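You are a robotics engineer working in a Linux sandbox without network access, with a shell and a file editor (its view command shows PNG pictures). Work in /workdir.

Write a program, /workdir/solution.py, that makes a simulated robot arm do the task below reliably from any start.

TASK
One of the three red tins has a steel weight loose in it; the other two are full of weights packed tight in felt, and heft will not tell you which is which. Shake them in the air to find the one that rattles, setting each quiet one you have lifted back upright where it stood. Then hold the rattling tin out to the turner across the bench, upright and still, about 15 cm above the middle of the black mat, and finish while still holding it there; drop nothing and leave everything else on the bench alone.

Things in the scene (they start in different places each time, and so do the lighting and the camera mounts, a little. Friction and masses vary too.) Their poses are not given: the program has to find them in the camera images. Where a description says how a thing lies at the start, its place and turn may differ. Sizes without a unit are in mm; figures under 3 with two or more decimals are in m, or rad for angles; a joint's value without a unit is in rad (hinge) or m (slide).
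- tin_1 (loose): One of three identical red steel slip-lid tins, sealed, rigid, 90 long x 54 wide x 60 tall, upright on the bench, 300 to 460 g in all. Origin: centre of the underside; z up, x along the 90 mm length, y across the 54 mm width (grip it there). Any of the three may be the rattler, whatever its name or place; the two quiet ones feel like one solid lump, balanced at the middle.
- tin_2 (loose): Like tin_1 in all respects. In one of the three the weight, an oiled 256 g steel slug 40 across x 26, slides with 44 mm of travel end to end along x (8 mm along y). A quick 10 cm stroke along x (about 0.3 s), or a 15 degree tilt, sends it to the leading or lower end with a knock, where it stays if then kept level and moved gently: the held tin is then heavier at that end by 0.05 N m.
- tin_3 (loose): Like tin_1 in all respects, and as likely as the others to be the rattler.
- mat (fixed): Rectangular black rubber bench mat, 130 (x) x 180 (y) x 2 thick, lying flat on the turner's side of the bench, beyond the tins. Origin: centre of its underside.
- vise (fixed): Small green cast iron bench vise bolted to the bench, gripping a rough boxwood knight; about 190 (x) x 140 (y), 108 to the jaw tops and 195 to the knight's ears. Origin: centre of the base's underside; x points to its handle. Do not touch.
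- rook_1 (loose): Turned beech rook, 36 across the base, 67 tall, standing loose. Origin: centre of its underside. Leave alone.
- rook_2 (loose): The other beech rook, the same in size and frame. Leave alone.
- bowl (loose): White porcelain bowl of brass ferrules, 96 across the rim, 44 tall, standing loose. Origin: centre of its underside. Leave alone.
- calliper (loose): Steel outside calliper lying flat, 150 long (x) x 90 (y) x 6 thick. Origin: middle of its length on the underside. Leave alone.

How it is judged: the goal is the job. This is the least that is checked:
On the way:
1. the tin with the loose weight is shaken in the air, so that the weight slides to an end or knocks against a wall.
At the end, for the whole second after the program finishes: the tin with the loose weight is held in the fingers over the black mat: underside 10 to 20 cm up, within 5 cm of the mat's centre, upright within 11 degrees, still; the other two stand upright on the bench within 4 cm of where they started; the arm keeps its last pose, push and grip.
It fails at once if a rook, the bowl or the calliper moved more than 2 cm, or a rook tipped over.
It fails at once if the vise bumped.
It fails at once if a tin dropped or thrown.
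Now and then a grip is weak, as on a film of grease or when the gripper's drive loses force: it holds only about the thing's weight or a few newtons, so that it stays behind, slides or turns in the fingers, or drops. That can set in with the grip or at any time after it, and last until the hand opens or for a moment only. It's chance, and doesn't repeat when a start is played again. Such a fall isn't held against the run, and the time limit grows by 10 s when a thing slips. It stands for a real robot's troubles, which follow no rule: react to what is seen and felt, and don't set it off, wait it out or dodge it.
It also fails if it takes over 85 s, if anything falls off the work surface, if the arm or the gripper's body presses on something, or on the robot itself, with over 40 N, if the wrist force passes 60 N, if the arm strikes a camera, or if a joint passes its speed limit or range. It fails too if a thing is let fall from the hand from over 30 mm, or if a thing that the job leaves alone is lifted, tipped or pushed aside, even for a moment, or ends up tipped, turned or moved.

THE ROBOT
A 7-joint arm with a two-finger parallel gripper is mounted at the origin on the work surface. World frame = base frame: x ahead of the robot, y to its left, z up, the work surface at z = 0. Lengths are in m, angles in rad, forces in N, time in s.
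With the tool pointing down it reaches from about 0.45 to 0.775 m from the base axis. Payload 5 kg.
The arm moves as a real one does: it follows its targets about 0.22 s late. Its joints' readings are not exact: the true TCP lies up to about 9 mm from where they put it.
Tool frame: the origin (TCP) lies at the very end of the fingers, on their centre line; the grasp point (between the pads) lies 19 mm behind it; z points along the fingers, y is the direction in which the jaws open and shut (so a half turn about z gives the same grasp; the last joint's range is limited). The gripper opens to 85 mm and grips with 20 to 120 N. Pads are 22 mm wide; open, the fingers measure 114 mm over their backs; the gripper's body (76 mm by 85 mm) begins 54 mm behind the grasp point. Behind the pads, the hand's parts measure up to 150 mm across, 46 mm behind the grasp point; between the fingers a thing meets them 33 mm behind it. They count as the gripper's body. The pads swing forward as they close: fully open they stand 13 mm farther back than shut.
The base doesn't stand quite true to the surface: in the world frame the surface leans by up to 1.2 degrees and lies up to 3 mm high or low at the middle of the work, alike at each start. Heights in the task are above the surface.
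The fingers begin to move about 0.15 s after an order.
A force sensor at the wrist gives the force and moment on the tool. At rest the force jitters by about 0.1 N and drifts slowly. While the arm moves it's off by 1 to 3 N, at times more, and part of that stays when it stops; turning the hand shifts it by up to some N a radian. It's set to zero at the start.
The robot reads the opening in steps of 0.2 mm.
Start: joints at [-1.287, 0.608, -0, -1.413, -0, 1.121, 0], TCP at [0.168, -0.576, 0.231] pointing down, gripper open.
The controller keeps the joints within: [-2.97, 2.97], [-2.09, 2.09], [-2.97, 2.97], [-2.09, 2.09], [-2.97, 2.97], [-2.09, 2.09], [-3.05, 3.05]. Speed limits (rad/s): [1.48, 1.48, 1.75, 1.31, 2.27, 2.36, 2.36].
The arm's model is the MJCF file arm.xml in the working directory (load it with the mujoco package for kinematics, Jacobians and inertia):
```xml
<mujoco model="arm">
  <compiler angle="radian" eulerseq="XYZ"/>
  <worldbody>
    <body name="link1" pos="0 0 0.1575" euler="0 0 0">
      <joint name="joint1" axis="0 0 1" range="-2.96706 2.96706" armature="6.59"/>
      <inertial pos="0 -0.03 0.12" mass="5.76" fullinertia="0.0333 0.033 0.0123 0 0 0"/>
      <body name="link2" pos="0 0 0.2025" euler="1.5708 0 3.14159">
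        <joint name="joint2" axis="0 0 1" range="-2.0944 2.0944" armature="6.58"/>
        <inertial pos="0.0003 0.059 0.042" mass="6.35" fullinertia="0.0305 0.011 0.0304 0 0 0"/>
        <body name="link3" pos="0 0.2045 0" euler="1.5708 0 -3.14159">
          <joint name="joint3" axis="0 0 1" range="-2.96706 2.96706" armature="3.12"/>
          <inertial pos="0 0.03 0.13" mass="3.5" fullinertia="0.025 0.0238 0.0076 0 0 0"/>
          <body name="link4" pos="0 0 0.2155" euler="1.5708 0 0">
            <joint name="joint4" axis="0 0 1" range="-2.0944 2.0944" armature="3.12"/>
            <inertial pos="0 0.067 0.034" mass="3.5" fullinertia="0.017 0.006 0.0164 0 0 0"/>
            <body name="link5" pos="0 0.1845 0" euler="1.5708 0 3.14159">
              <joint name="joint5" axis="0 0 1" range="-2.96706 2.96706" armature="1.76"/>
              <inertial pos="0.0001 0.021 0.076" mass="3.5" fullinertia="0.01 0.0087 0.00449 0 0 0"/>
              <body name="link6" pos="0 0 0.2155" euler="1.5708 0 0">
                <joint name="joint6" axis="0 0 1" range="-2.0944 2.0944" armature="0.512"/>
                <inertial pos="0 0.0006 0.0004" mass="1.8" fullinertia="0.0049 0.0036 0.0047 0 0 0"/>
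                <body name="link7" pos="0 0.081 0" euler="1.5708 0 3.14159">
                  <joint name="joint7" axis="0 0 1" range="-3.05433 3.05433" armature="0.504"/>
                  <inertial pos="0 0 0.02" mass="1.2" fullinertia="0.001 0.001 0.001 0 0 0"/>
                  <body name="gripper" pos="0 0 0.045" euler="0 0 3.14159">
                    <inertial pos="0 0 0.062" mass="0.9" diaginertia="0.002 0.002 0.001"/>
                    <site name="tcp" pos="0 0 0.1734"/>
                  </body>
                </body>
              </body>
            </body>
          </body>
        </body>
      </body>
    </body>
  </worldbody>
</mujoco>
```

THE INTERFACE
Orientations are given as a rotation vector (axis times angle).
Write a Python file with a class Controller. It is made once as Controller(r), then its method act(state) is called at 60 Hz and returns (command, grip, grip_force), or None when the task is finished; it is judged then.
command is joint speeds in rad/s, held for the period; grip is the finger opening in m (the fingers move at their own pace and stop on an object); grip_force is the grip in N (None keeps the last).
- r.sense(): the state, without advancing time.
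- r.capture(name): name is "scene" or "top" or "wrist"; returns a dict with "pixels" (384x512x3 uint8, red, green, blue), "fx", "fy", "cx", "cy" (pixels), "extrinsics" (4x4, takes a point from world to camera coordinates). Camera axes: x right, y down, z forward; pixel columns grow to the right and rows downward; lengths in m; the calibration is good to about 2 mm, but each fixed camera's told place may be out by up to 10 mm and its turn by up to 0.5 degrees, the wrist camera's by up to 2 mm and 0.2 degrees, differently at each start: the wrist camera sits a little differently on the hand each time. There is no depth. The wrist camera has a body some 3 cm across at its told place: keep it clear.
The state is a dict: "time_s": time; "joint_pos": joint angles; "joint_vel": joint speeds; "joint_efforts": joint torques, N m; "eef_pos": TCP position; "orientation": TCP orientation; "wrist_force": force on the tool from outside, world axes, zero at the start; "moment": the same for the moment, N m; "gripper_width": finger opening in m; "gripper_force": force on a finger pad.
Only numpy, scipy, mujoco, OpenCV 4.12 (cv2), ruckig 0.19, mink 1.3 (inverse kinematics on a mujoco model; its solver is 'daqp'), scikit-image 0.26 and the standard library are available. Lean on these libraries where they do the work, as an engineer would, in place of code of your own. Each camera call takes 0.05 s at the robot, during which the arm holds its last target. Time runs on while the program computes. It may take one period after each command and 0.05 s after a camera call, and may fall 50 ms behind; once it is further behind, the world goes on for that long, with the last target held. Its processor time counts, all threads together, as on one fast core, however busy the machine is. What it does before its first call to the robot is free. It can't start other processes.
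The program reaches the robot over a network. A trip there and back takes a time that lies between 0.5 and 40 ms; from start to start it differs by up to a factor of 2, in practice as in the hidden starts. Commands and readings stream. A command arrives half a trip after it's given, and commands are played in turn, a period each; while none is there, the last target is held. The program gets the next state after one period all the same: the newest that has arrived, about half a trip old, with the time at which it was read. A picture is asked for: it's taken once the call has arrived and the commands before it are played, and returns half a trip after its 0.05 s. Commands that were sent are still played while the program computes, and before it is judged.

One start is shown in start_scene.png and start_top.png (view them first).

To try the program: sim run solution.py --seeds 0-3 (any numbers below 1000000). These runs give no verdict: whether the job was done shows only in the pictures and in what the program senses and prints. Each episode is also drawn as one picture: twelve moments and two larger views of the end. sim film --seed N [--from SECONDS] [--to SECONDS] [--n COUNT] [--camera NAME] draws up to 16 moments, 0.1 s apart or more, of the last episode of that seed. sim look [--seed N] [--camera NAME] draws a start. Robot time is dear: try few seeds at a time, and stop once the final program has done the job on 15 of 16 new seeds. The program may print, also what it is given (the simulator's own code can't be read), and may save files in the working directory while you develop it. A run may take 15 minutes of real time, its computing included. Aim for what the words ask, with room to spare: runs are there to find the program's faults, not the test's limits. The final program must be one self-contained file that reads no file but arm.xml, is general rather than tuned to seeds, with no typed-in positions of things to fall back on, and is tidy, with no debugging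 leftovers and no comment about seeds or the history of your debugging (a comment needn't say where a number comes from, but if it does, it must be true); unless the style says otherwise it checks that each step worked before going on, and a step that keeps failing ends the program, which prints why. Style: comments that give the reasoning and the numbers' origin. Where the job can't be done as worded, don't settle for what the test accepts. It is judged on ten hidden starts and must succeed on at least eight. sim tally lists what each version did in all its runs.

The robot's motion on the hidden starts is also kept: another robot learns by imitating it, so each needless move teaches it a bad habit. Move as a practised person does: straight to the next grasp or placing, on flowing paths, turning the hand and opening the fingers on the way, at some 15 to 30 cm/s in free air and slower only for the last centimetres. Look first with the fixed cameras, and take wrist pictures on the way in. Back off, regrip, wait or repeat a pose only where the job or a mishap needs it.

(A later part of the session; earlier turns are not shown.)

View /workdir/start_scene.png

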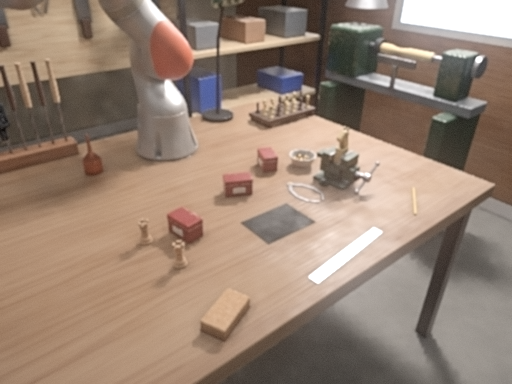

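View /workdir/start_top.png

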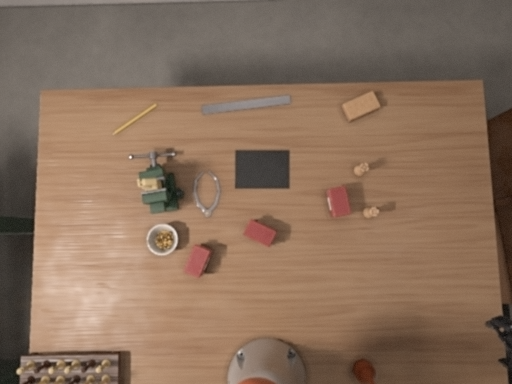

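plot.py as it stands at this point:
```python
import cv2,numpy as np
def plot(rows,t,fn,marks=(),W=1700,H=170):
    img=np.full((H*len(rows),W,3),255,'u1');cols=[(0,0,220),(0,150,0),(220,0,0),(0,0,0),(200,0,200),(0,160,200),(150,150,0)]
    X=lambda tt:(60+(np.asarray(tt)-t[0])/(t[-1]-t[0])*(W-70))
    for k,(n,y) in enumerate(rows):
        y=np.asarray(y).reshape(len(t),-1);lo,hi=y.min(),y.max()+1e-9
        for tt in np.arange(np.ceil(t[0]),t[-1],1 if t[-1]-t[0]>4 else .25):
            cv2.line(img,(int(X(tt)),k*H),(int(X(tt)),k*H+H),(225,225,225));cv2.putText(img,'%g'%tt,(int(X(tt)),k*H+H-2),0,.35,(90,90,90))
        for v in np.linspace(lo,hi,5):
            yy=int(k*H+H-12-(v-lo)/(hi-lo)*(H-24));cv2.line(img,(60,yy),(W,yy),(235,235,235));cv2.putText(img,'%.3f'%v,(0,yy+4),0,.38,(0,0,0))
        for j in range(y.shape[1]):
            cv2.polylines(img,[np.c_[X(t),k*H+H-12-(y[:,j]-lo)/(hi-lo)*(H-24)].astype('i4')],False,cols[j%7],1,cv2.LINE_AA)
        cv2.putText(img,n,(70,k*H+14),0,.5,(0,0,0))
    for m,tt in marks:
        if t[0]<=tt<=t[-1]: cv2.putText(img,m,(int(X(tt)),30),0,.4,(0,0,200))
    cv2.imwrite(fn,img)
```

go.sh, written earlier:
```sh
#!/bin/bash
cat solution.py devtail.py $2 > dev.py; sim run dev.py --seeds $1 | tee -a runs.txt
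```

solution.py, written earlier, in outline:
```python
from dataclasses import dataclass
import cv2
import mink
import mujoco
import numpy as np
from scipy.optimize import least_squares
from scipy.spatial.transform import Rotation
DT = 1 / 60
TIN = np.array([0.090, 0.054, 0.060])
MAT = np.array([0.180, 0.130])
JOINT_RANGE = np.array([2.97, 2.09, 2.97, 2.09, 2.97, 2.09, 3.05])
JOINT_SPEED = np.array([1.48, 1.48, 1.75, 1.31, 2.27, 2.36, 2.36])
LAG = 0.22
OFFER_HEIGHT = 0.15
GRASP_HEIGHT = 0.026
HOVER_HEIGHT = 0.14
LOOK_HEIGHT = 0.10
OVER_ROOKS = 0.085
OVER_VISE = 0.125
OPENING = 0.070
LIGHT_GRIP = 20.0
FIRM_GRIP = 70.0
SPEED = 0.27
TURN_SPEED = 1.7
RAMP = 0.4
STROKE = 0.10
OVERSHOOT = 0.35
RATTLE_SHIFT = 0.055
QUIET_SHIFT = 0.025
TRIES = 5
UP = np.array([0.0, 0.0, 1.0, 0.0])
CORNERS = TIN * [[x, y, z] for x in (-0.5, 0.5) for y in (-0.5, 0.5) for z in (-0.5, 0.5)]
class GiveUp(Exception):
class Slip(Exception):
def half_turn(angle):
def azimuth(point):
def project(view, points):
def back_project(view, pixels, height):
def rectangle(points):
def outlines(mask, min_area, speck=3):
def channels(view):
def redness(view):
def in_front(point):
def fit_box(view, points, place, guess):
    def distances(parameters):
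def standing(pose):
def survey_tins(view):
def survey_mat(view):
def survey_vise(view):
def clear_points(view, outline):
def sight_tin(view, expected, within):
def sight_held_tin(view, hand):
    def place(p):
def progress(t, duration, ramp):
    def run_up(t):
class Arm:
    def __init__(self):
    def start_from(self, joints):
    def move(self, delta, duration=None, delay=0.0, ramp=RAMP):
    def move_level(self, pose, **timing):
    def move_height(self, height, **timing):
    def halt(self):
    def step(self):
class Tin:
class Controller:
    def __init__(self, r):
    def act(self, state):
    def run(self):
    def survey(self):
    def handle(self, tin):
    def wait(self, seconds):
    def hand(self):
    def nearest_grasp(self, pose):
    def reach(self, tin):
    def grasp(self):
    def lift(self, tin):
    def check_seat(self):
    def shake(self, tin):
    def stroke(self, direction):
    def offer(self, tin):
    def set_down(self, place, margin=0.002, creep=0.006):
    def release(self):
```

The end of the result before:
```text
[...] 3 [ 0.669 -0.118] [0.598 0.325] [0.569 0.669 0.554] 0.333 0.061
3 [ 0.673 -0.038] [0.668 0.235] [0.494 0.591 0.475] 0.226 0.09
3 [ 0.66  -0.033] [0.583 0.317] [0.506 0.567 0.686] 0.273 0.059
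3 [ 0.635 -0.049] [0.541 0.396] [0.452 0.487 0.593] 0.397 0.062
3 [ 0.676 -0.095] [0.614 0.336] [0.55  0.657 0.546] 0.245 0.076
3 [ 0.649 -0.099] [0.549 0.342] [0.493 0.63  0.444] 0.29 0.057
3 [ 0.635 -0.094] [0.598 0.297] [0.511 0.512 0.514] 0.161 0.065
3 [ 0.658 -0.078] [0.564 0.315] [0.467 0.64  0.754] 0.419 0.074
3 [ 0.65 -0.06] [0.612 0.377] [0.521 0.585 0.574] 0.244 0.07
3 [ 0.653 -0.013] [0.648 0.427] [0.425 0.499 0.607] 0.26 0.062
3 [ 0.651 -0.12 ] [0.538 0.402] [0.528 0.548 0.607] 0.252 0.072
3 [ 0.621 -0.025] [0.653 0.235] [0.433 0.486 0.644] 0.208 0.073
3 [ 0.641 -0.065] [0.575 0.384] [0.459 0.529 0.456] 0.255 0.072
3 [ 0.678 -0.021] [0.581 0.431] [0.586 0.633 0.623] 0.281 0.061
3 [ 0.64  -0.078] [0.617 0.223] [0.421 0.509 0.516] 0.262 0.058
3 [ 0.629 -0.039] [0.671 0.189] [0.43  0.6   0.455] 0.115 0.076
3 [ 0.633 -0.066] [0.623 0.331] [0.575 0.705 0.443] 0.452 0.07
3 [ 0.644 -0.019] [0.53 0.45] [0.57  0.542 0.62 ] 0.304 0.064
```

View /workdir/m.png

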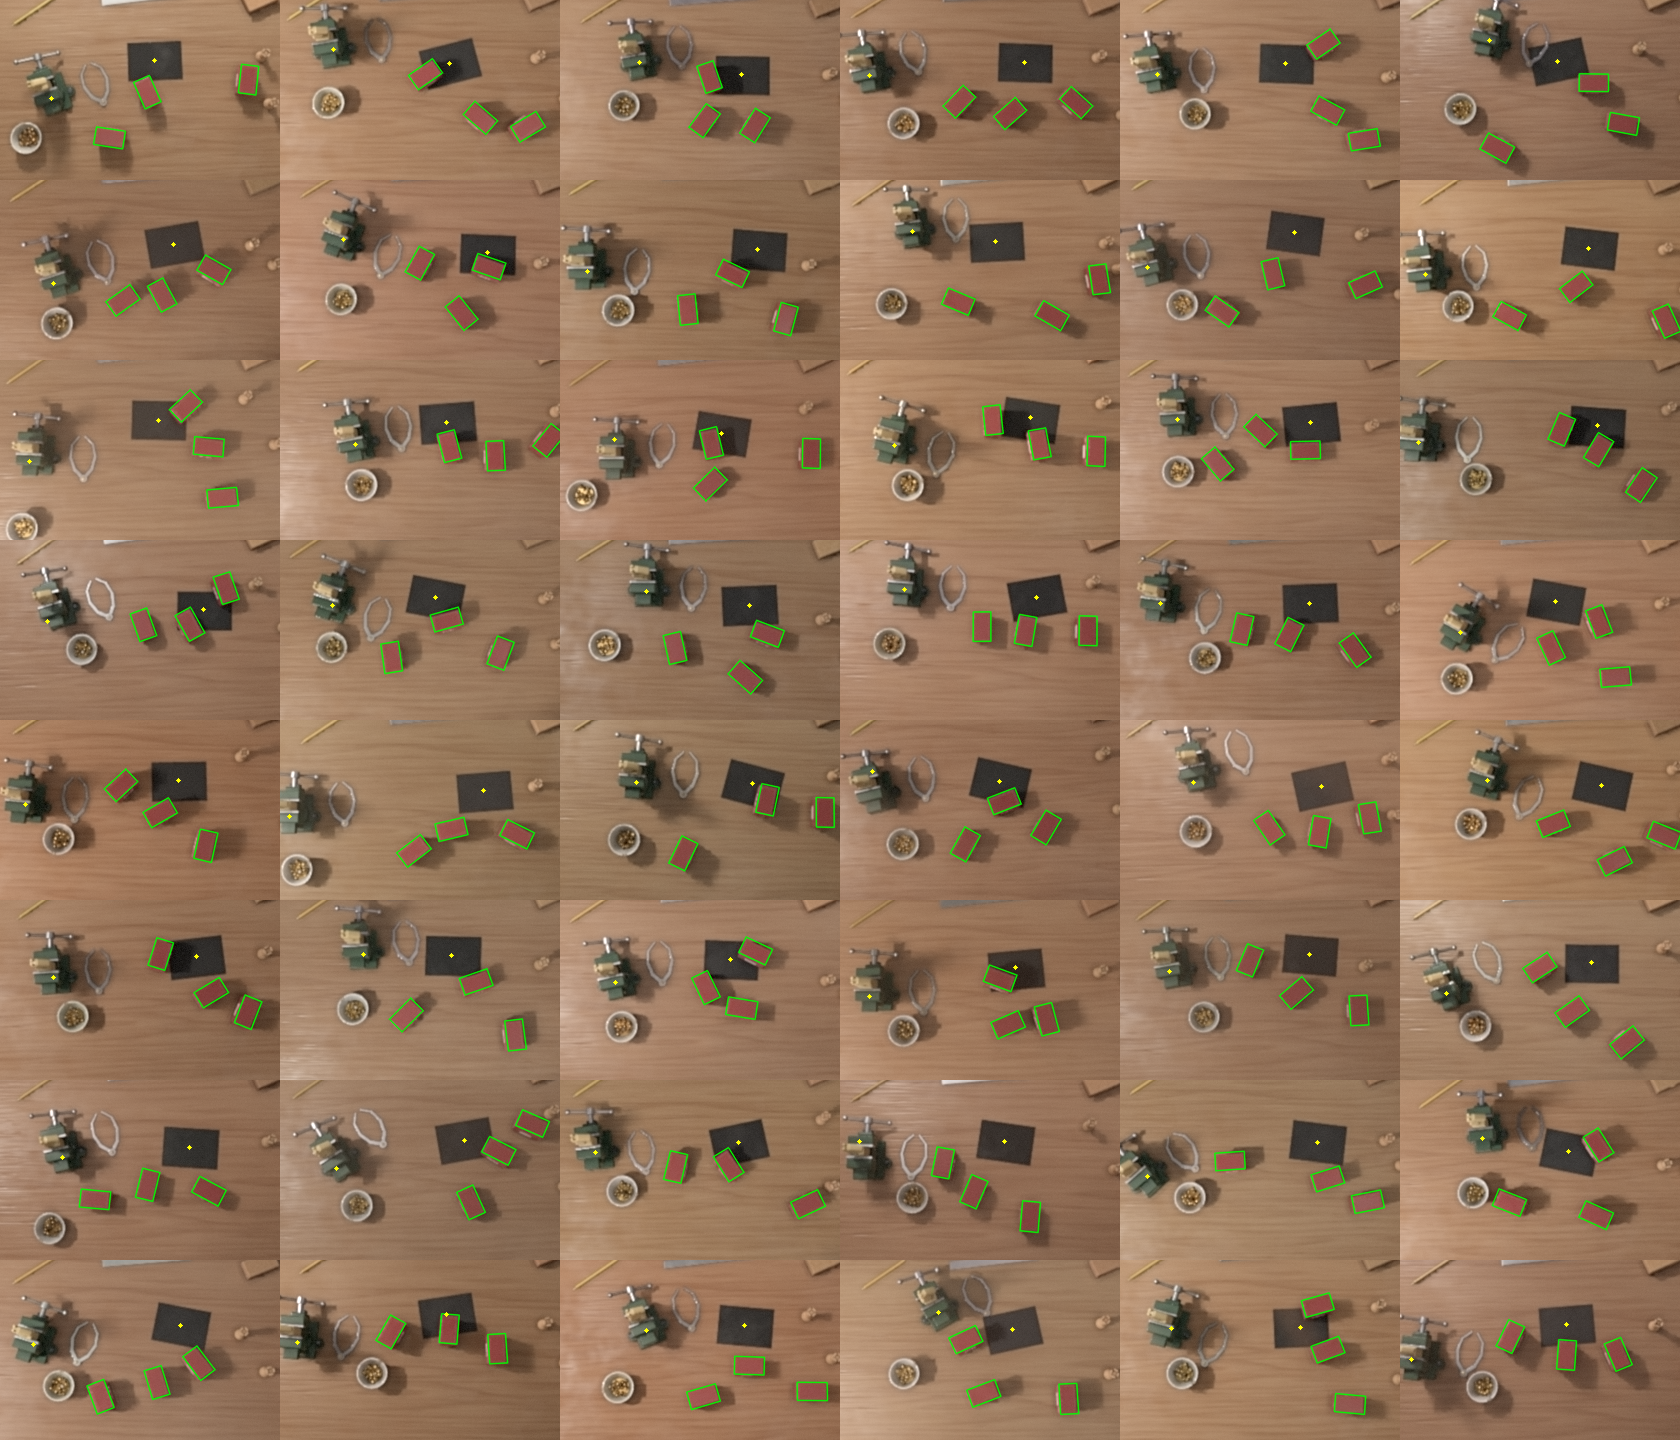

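```bash
cd /workdir; ./go.sh 0-3
```

```text
seed 0: ran (22.32 s)
  peaks (forces smoothed over 0.04 s; joint_speed as a share of its limit): {'wrist_N': 57.39, 'joint_speed': 0.87}
  printed:
    LOG data/run_226295407_79.pkl
    sight [-1.2000e-03 -3.6000e-03 -4.7000e-03  3.1894e+00] [ 0.4425 -0.2646 -0.0047  2.1386] 0.9880952380952381 168
    held [-0.0029  0.0004 -0.103   0.0002] 0.9240506329113924 158
    6.1 s: the moment shifts by -0.018 N m.
    held [-0.0029  0.0006 -0.1024  0.0007] 0.8903225806451613 155
    sight [ 3.0000e-04  5.0000e-03 -2.4000e-03  3.1346e+00] [ 0.4711 -0.1173 -0.0071  0.8334] 0.9941860465116279 172
    held [-0.0014 -0.0017 -0.1019  0.0011] 0.9125 160
    13.1 s: the moment shifts by -0.009 N m.
    held [-0.001  -0.0032 -0.1053  0.0008] 0.9430379746835443 158
    sight [-4.5000e-03 -1.3000e-03  7.4000e-03  3.1279e+00] [6.012e-01 4.630e-02 3.000e-04 2.159e+00] 1.0 178
    held [-0.0018  0.0035 -0.0022  0.0006] 0.9047619047619048 147
    19.8 s: the moment shifts by -0.021 N m.
    held [-0.0035  0.0065 -0.0175  0.0013] 0.9071428571428571 140
    Giving up: none of the tins rattled.
seed 1: stopped at 22.07 s: the force at the wrist passed 60 N (22.07 s)
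  peaks (forces smoothed over 0.04 s; joint_speed as a share of its limit): {'wrist_N': 60.32, 'joint_speed': 0.69}
  printed:
    LOG data/run_226295759_196.pkl
    sight [ 1.2100e-02 -1.4700e-02  1.2000e-03  3.1592e+00] [ 5.8670e-01 -2.6800e-01  1.2000e-03  3.0091e+00] 1.0 176
    held [-0.0025  0.0058  0.0325 -0.0004] 0.8709677419354839 155
    6.7 s: the moment shifts by -0.021 N m.
    held [-0.0024  0.0053  0.0201 -0.0008] 0.9025974025974026 154
    sight [-0.0016  0.0015  0.0007  0.0482] [0.553  0.0475 0.0019 0.4454] 0.9540229885057471 174
    held [-0.0017  0.0054  0.0051 -0.0003] 0.8961038961038961 154
    14.5 s: the moment shifts by -0.026 N m.
    held [-0.0016  0.0051 -0.005  -0.0007] 0.8552631578947368 152
    16.1 s: the moment shifts by -0.026 N m.
    held [-0.0016  0.0051 -0.0072 -0.0007] 0.8627450980392157 153
    17.8 s: the moment shifts by -0.010 N m.
    held [-0.0017  0.0049 -0.0072 -0.0007] 0.8709677419354839 155
    sight [ 0.0013 -0.0003 -0.0039  0.0063] [ 0.4162  0.1648 -0.002   1.408 ] 1.0 171
seed 2: stopped at 10.30 s: the force at the wrist passed 60 N (10.3 s)
  peaks (forces smoothed over 0.04 s; joint_speed as a share of its limit): {'wrist_N': 60.42, 'joint_speed': 0.56}
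  printed:
    LOG data/run_226295496_124.pkl
    sight [-3.4000e-03  1.6000e-03 -6.0000e-03  3.1421e+00] [ 0.5212 -0.2311 -0.006   0.8381] 1.0 166
    held [-0.0015  0.0018 -0.0913  0.0009] 0.9324324324324325 148
    6.0 s: the moment shifts by -0.021 N m.
    held [-0.0012 -0.0005 -0.0866  0.0009] 0.9391891891891891 148
    sight [-2.4000e-03 -1.4000e-03  2.1000e-03  3.1408e+00] [ 0.4821 -0.0267 -0.0039  2.2996] 0.9771428571428571 175
seed 3: stopped at 3.31 s: the force at the wrist passed 60 N (3.31 s)
  peaks (forces smoothed over 0.04 s; joint_speed as a share of its limit): {'wrist_N': 61.7, 'joint_speed': 0.4}
  printed:
    LOG data/run_226295552_38.pkl
    sight [ 0.0037  0.0053 -0.0067  3.182 ] [ 0.3925 -0.2319 -0.0067  1.7987] 0.9939024390243902 164
seed 0 drawn, picture: /workdir/pics/film_18_0.png
seed 1 drawn, picture: /workdir/pics/film_18_1.png
seed 2 drawn, picture: /workdir/pics/film_18_2.png
seed 3 drawn, picture: /workdir/pics/film_18_3.png
4 run
```

```bash
cd /workdir; cat > show.py <<'E'
import pickle,sys,numpy as np,cv2,re
from plot import plot
from scipy.spatial.transform import Rotation as R
def load(fn):
    f=open(fn,'rb');S=[];P=[]
    while True:
        try: r=pickle.load(f)
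        except Exception: break
        S.append(r[1]) if r[0]=='st' else P.append(r[1:])
    return S,P
def logof(seed):
    return re.findall(r'seed %s: (?:.*\n){1,4}?\s+LOG (\S+)'%seed,open('runs.txt').read())[-1]
if __name__=='__main__':
    S,P=load(logof(sys.argv[1]))
    a,b=(float(sys.argv[2]),float(sys.argv[3])) if len(sys.argv)>2 else (0,999)
    S=[s for s in S if a<=s['time_s']<=b]
    G=lambda k:np.array([s[k] for s in S]);t=G('time_s')
    marks=[(s['phase'],s['time_s']) for p,s in zip(S,S[1:]) if p['phase']!=s['phase']]
    Ri=R.from_rotvec(G('orientation')).inv()
    v=np.gradient(G('eef_pos'),t+np.arange(len(t))*1e-9,axis=0).clip(-1,1)
    plot([('z',np.c_[G('target')[:,2],G('eef_pos')[:,2]]),('v',np.c_[v,np.linalg.norm(v,axis=1)]),('qv',G('joint_vel')),('F',G('wrist_force')),('Mtool',Ri.apply(G('moment')).clip(-.25,.25)),('w',np.c_[G('gripper_width')]),('gf',np.c_[G('gripper_force'),G('gcmd')])],t,sys.argv[4] if len(sys.argv)>4 else 'm.png',marks,W=1600,H=160)
    im=[cv2.putText(p[1]['pixels'][...,::-1].copy(),'%s %.1f'%(p[3],p[2]['time_s']),(5,15),0,.5,(255,255,255)) for p in P if a<=p[2]['time_s']<=b]
    while len(im)%4: im.append(0*im[0])
    if im: cv2.imwrite('m2.png',cv2.resize(np.vstack([np.hstack(im[i:i+4]) for i in range(0,len(im),4)]),None,fx=.8,fy=.8))
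E
python show.py 0; python - <<'E'
from show import *
np.set_printoptions(precision=4,suppress=True,linewidth=200)
for sd in (2,3):
  S,P=load(logof(sd))
  for s in S[-16:]: print(s['time_s'],s['phase'],s['eef_pos'][2].round(4),s['target'][2].round(4),s['wrist_force'].round(1),round(s['gripper_width'],4),round(s['gripper_force'],1),s['gcmd'])
E
```

View /workdir/m.png

View /workdir/m2.png

```text
10.0333 grasp 0.0257 0.0221 [-0.3  0.6 -0.1] 0.0699 0.0 20.0
10.05 grasp 0.0252 0.0221 [0.1 0.1 0.2] 0.0699 0.0 20.0
10.0667 grasp 0.0248 0.0221 [-0.1 -0.3  0.2] 0.0686 0.0 20.0
10.0833 grasp 0.0244 0.0221 [ 0.  -0.1 -0.4] 0.0665 0.0 20.0
10.1 grasp 0.0241 0.0221 [ 0.3 -0.2 -0.6] 0.0642 0.0 20.0
10.1167 grasp 0.0238 0.0221 [ 0.1 -0.3 -0.6] 0.0619 0.0 20.0
10.1333 grasp 0.0236 0.0221 [ 0.1 -0.3 -0.2] 0.0595 0.0 20.0
10.15 grasp 0.0234 0.0221 [ 0.  -0.  -0.4] 0.057 0.0 20.0
10.1667 grasp 0.0232 0.0221 [5.4 2.6 5.1] 0.0545 1.3 20.0
10.1833 lift 0.0232 0.0221 [-6.3 -0.2 30.3] 0.0542 18.0 70.0
10.2 lift 0.0233 0.0222 [-14.    2.   63.2] 0.0534 62.2 70.0
10.2167 lift 0.0234 0.0223 [-12.2   0.9  55.7] 0.0532 62.5 70.0
10.2333 lift 0.0234 0.0226 [-12.7   0.5  56.3] 0.0532 63.2 70.0
10.25 lift 0.0234 0.023 [-13.2   0.7  58.2] 0.0532 63.3 70.0
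10.2667 lift 0.0233 0.0236 [-13.8   0.8  60.7] 0.0532 63.6 70.0
10.2833 lift 0.0233 0.0244 [-14.2   0.9  62.3] 0.0532 63.8 70.0
3.05 grasp 0.0237 0.0193 [-0.3 -0.5 -0.8] 0.0699 0.0 20.0
3.0667 grasp 0.0231 0.0193 [-0.5 -0.6 -0.4] 0.0699 0.0 20.0
3.0833 grasp 0.0225 0.0193 [-1.  -0.  -1.1] 0.0699 0.0 20.0
3.1 grasp 0.0221 0.0193 [-0.9 -0.3 -0.9] 0.0686 0.0 20.0
3.1167 grasp 0.0217 0.0193 [-0.6  0.2 -0.8] 0.0665 0.0 20.0
3.1333 grasp 0.0213 0.0193 [-0.3  0.  -0.6] 0.0642 0.0 20.0
3.15 grasp 0.0211 0.0193 [-0.3  0.1 -0.6] 0.0619 0.0 20.0
3.1667 grasp 0.0208 0.0193 [-0.1  0.  -0.5] 0.0595 0.0 20.0
3.1833 grasp 0.0206 0.0193 [-0.1 -0.  -0.5] 0.057 0.0 20.0
3.2 grasp 0.0204 0.0193 [8.6 1.4 5.1] 0.0545 2.7 20.0
3.2167 lift 0.0204 0.0193 [-5.8  2.7 31.7] 0.054 18.7 70.0
3.2333 lift 0.0204 0.0193 [-11.3   7.2  66.7] 0.0534 61.3 70.0
3.25 lift 0.0205 0.0195 [-10.5   6.3  59.9] 0.0532 61.7 70.0
3.2667 lift 0.0205 0.0197 [-11.    6.1  61.2] 0.0532 62.2 70.0
3.2833 lift 0.0205 0.0201 [-11.7   6.6  63.6] 0.0532 62.4 70.0
3.3 lift 0.0205 0.0207 [-12.2   6.9  66.1] 0.0532 62.6 70.0
```

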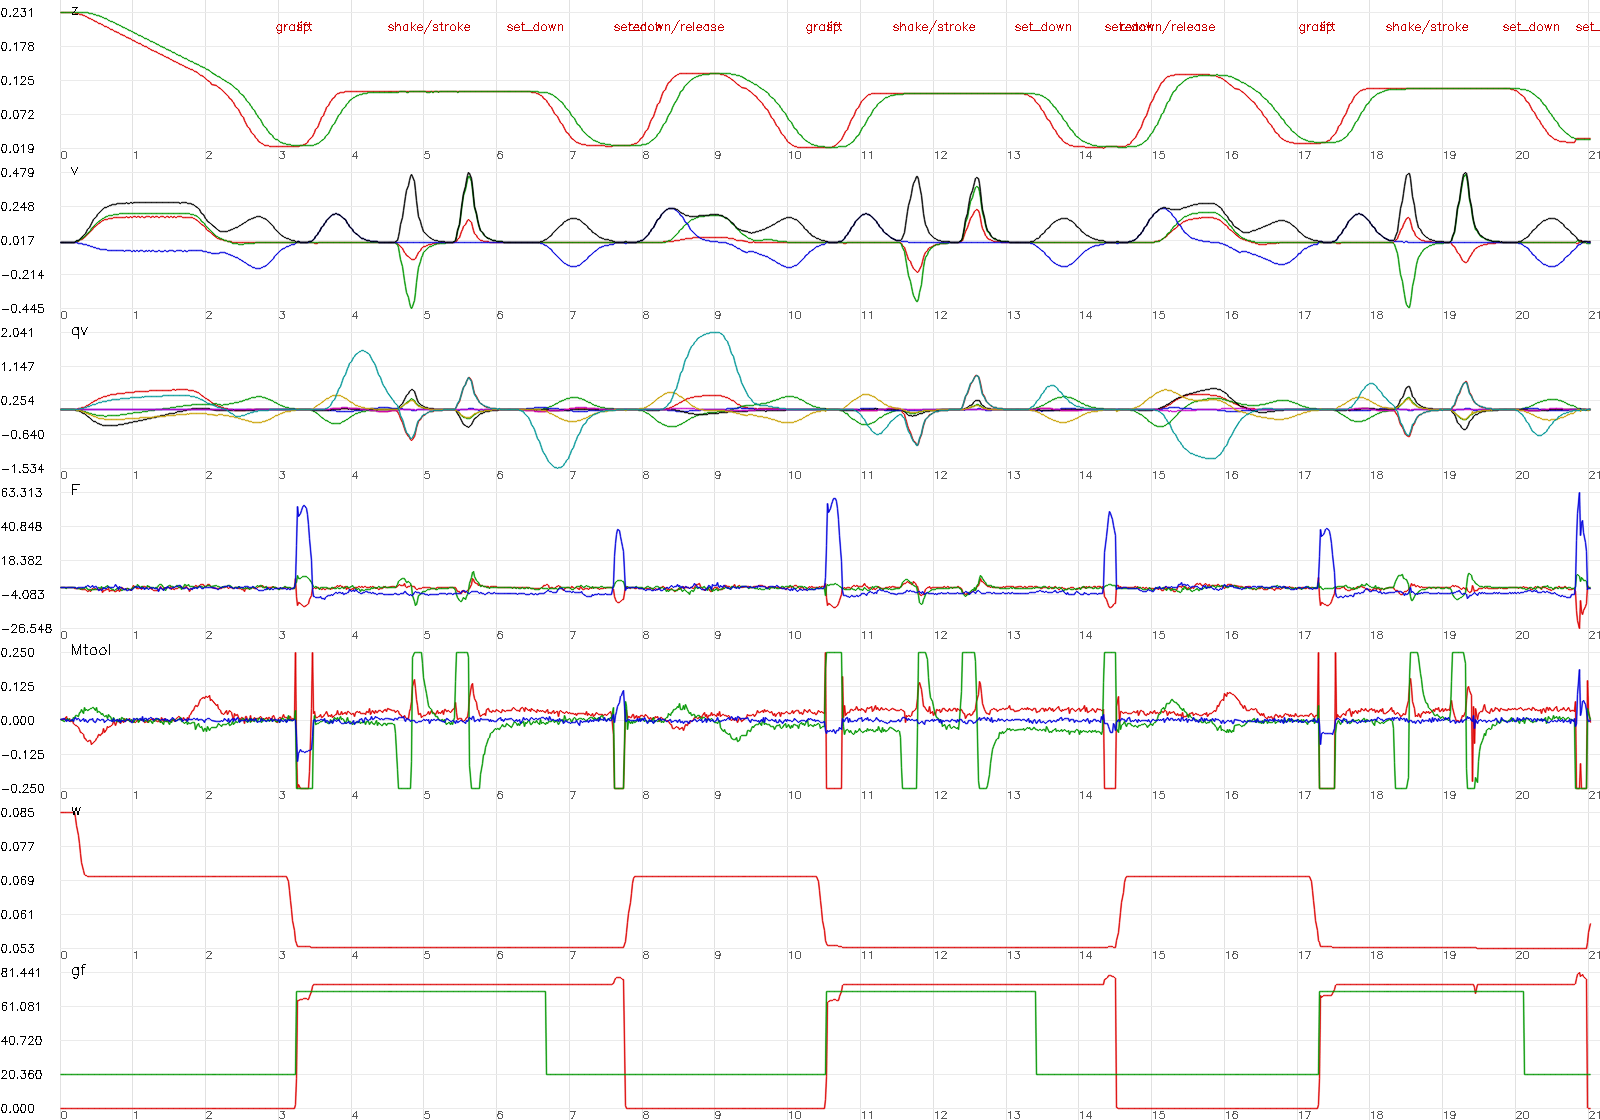

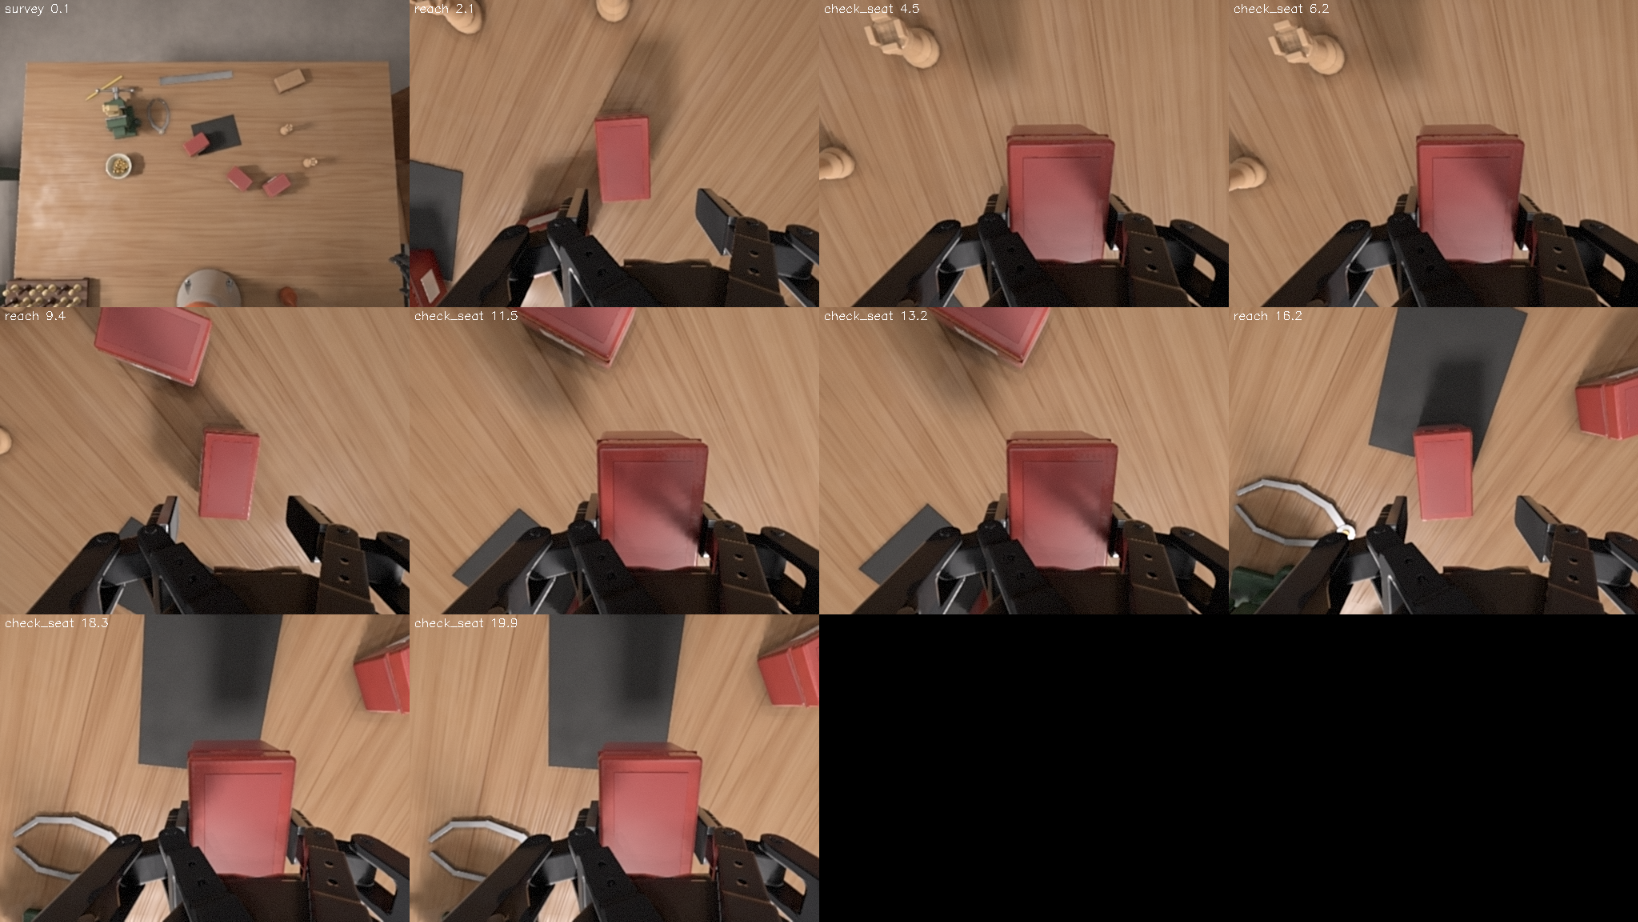

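```bash
cd /workdir; cat > st.py <<'E'
from show import *
from scipy.signal import savgol_filter
rows=[];
for sd in sys.argv[1:]:
  S,P=load(logof(sd))
  idx=[i for i in range(1,len(S)) if 'shake' in S[i]['phase'] and 'shake' not in S[i-1]['phase']]
  for i in idx:
    s=S[i:i+110]
    if len(s)<110: continue
    G=lambda k:np.array([x[k] for x in s]);t=G('time_s');Ri=R.from_rotvec(G('orientation')).inv()
    x=Ri[0].apply(G('eef_pos')-G('eef_pos')[0])[:,0];a=savgol_filter(x,5,3,deriv=2,delta=1/60)
    M=Ri.apply(G('moment'));F=Ri.apply(G('wrist_force'))
    k=np.linalg.lstsq(np.c_[a,np.gradient(a),a*0+1],M[:,1],rcond=None)[0]
    print(sd,k,a.max(),a.min(),F[-10:,2].mean(),np.abs(np.gradient(x)*60).max())
    rows.append((f'{sd} {t[0]:.1f}',np.c_[M[:,1],a*k[0],M[:,1]-a*k[0]-np.gradient(a)*k[1],M[:,2]]))
plot(rows,np.arange(110)/60,'m.png',H=220,W=1200)
E
python st.py 0 1 2
```

View /workdir/m.png

```text
0 [-0.20828374  0.03393003 -0.01479445] 3.8574690695675784 -3.7848262370272394 4.056155592945206 0.4722511218822155
0 [-0.20062931  0.02725556 -0.03312709] 3.6738074821261044 -3.8274915363471393 3.4640628420265407 0.4501297339262976
0 [-0.19985862  0.01444662  0.00106381] 3.9635970963256533 -3.826426362874983 3.2429213350725483 0.47716182634783383
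1 [-0.21800755  0.02542501  0.02225061] 3.970446816982431 -3.901565417326692 4.0901708194684705 0.4756519440205198
1 [-0.20326054  0.05147063  0.03868814] 3.8719386996704017 -3.795085849916802 4.144122219627841 0.4731250671078719
2 [-0.19744026  0.03096888 -0.0348134 ] 3.780679312335044 -3.947947240693182 3.0850240104421096 0.4757848972568547
```

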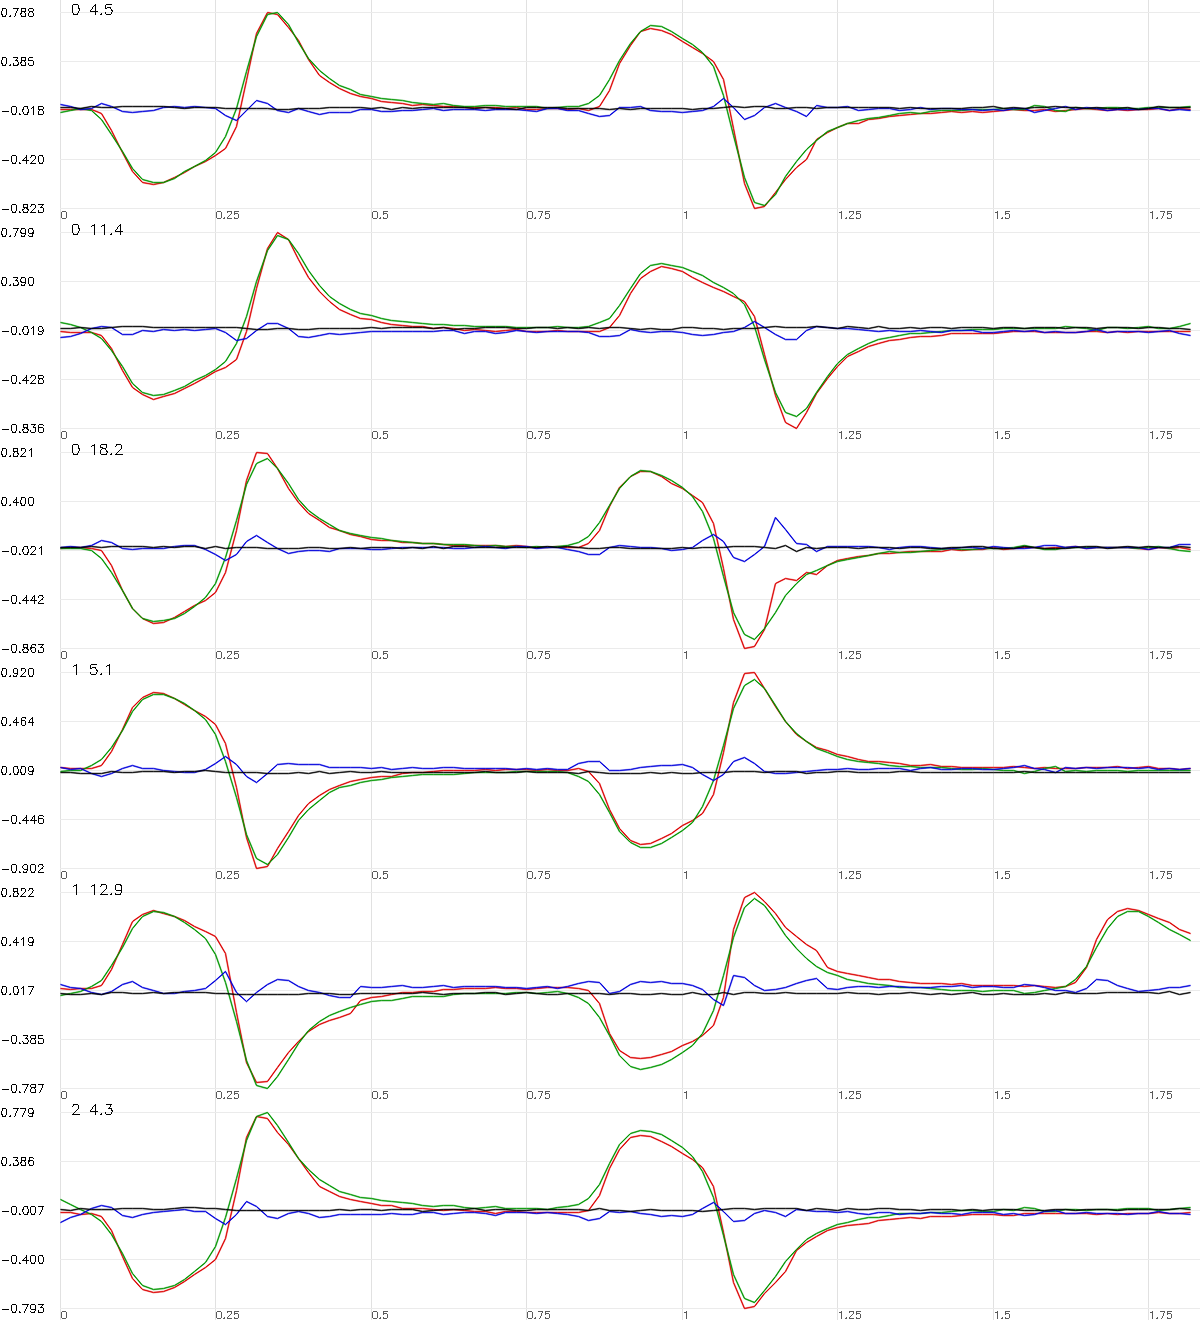

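```bash
cd /workdir; cat > fitmu.py <<'E'
from show import *
from scipy.interpolate import make_smoothing_spline
np.set_printoptions(precision=4,suppress=True,linewidth=200)
def slug(a,dt,mu,x0,c=0):
    x=x0;v=0;X=[];A=[]
    for ai in a:
        vn=v-ai*dt-c*v*dt; vn=np.sign(vn)*max(abs(vn)-mu*9.81*dt,0); x+=vn*dt
        if abs(x)>0.022: x=np.sign(x)*0.022; vn=0
        A.append((vn-v)/dt); v=vn; X.append(x)
    return np.array(X),np.array(A)
if __name__=='__main__':
  rows=[]
  for sd in sys.argv[1:]:
    S,P=load(logof(sd))
    idx=[i for i in range(1,len(S)) if 'shake' in S[i]['phase'] and 'shake' not in S[i-1]['phase']]
    for i in idx:
      s=S[i+2:i+95]
      G=lambda k:np.array([x[k] for x in s]);t=G('time_s');t-=t[0];Ri=R.from_rotvec(G('orientation')).inv()
      x=Ri[0].apply(G('eef_pos')-G('eef_pos')[0])[:,0];sp=make_smoothing_spline(t,x,lam=3e-7)
      M=Ri.apply(G('moment'))[:,1];tf=np.arange(0,t[-1],.002);af=sp(tf,2);B=np.c_[sp(t,2),np.gradient(sp(t,2)),np.gradient(np.gradient(sp(t,2))),t*0+1]
      def res(y): return y-B@np.linalg.lstsq(B,y,rcond=None)[0]
      out=[]
      for mu in np.arange(.08,.36,.02):
        for x0 in (-.022,-.011,0,.011,.022):
          X,A=slug(af,.002,mu,x0); m=np.interp(t,tf,-0.256*(9.81*X+0.185*np.convolve(A,np.ones(8)/8,'same')))
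          out.append((res(M-m).std(),mu,x0,np.ptp(X),m))
      b=min(out,key=lambda o:o[0]);print(sd,res(M).std().round(4),np.array(b[:4]))
      rows.append((sd,np.c_[res(M),res(b[4])]))
  plot(rows,np.arange(93)/60,'m.png',H=180,W=1200)
E
python fitmu.py 0 1 2
```

View /workdir/m.png

```text
0 0.0251 [0.022  0.32   0.011  0.0022]
0 0.0212 [0.0225 0.34   0.022  0.0007]
0 0.0361 [0.0393 0.32   0.022  0.0025]
1 0.0265 [ 0.027   0.34   -0.022   0.0013]
1 0.0389 [0.0267 0.24   0.011  0.0155]
2 0.0231 [ 0.0198  0.32   -0.011   0.0025]
```

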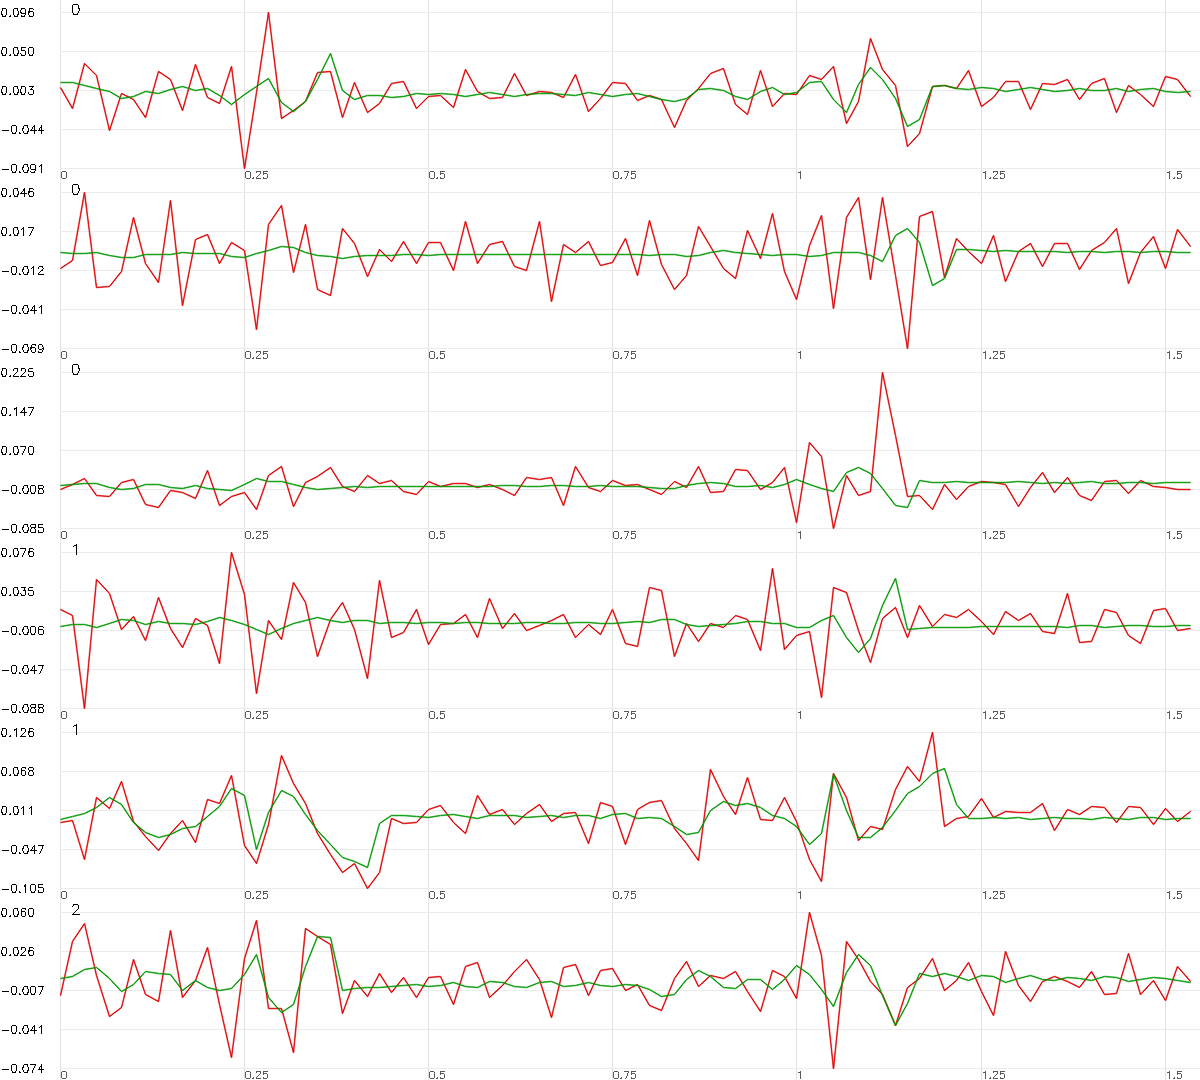

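```bash
cd /workdir; cat > des.py <<'E'
import numpy as np
from scipy import signal
from solution import progress
np.set_printoptions(precision=1,suppress=True,linewidth=200)
dt=.002;t=np.arange(0,1.6,dt)
P=lambda t0,T,r:np.array([progress(min(x-t0,T),T,min(r,T/2)) for x in t])
F=lambda u:signal.lsim(([1],[.0061,.1643,1]),u,t)[1]
def run(L,T,th,Tt,t0,dw,Tl,r=.08):
    xc=L*P(0,T,r); tc=np.radians(th)*(P(t0,Tt,.1)-P(t0+Tt+dw,Tl,.15))
    x=F(xc);an=F(tc);a=np.gradient(np.gradient(x,dt),dt);vw=np.gradient(xc+.29*np.sin(tc),dt)
    out=[]
    for mu in (.08,.15,.25,.32,.38,.44,.5):
        s=-.022;v=0;k=0
        for ai,q in zip(a,an):
            v+=(9.81*np.sin(q)-ai*np.cos(q))*dt; v=np.sign(v)*max(abs(v)-mu*(9.81*np.cos(q)+ai*np.sin(q))*dt,0); s+=v*dt
            if abs(s)>.022: s=np.sign(s)*.022;v=0
        out.append(s*1000)
    print((L,T,th,Tt,t0,dw,Tl),np.array(out),'wrist v %.2f'%abs(vw).max(),'tilt %.0f'%np.degrees(an.max()),'tin v %.2f'%np.gradient(x,dt).max(),'end %.2f'%(t0+Tt+dw+Tl))
for a in [(.1,.3,20,.4,0,.1,.4),(.1,.35,20,.45,0,.15,.4),(.1,.35,25,.45,0,.1,.4),(.1,.45,25,.45,0,.1,.4),(.1,.45,28,.45,0,.1,.45),(.08,.45,25,.45,0,.15,.4),(.08,.45,30,.45,0,.05,.45),(.1,.5,25,.5,0,.1,.45),(.1,.5,28,.5,0,.1,.45),(.1,.5,30,.5,0,.1,.45),(0,.5,30,.45,0,.15,.45),(.1,.4,28,.5,0,.1,.45),(.1,.5,35,.55,0,.15,.5)]: run(*a)
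E
python des.py
```

```text
(0.1, 0.3, 20, 0.4, 0, 0.1, 0.4) [ 22.   22.   22.   22.  -21.7 -22.  -22. ] wrist v 0.79 tilt 19 tin v 0.34 end 0.90
(0.1, 0.35, 20, 0.45, 0, 0.15, 0.4) [ 22.  22.  22.  22. -22. -22. -22.] wrist v 0.66 tilt 19 tin v 0.31 end 1.00
(0.1, 0.35, 25, 0.45, 0, 0.1, 0.4) [ 22.   22.   22.   22.   22.  -11.8 -22. ] wrist v 0.73 tilt 23 tin v 0.31 end 0.95
(0.1, 0.45, 25, 0.45, 0, 0.1, 0.4) [ 22.   22.   22.   22.   22.    4.9 -21.6] wrist v 0.63 tilt 23 tin v 0.25 end 0.95
(0.1, 0.45, 28, 0.45, 0, 0.1, 0.45) [22.  22.  22.  22.  22.  22.   3.6] wrist v 0.67 tilt 26 tin v 0.25 end 1.00
(0.08, 0.45, 25, 0.45, 0, 0.15, 0.4) [ 22.   22.   22.   22.   22.   -0.7 -22. ] wrist v 0.58 tilt 24 tin v 0.20 end 1.00
(0.08, 0.45, 30, 0.45, 0, 0.05, 0.45) [22.  22.  22.  22.  22.  22.   6.2] wrist v 0.65 tilt 27 tin v 0.20 end 0.95
(0.1, 0.5, 25, 0.5, 0, 0.1, 0.45) [ 22.   22.   22.   22.   22.    5.5 -21.9] wrist v 0.55 tilt 24 tin v 0.23 end 1.05
(0.1, 0.5, 28, 0.5, 0, 0.1, 0.45) [22.  22.  22.  22.  22.  22.   2.7] wrist v 0.59 tilt 26 tin v 0.23 end 1.05
(0.1, 0.5, 30, 0.5, 0, 0.1, 0.45) [22. 22. 22. 22. 22. 22. 22.] wrist v 0.62 tilt 28 tin v 0.23 end 1.05
(0, 0.5, 30, 0.45, 0, 0.15, 0.45) [ 22.   22.   22.   22.   22.   22.  -10.9] wrist v 0.50 tilt 29 tin v 0.00 end 1.05
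(0.1, 0.4, 28, 0.5, 0, 0.1, 0.45) [ 22.   22.   22.   22.   22.   22.  -14.2] wrist v 0.67 tilt 26 tin v 0.28 end 1.05
(0.1, 0.5, 35, 0.55, 0, 0.15, 0.5) [22. 22. 22. 22. 22. 22. 22.] wrist v 0.63 tilt 34 tin v 0.23 end 1.20
```

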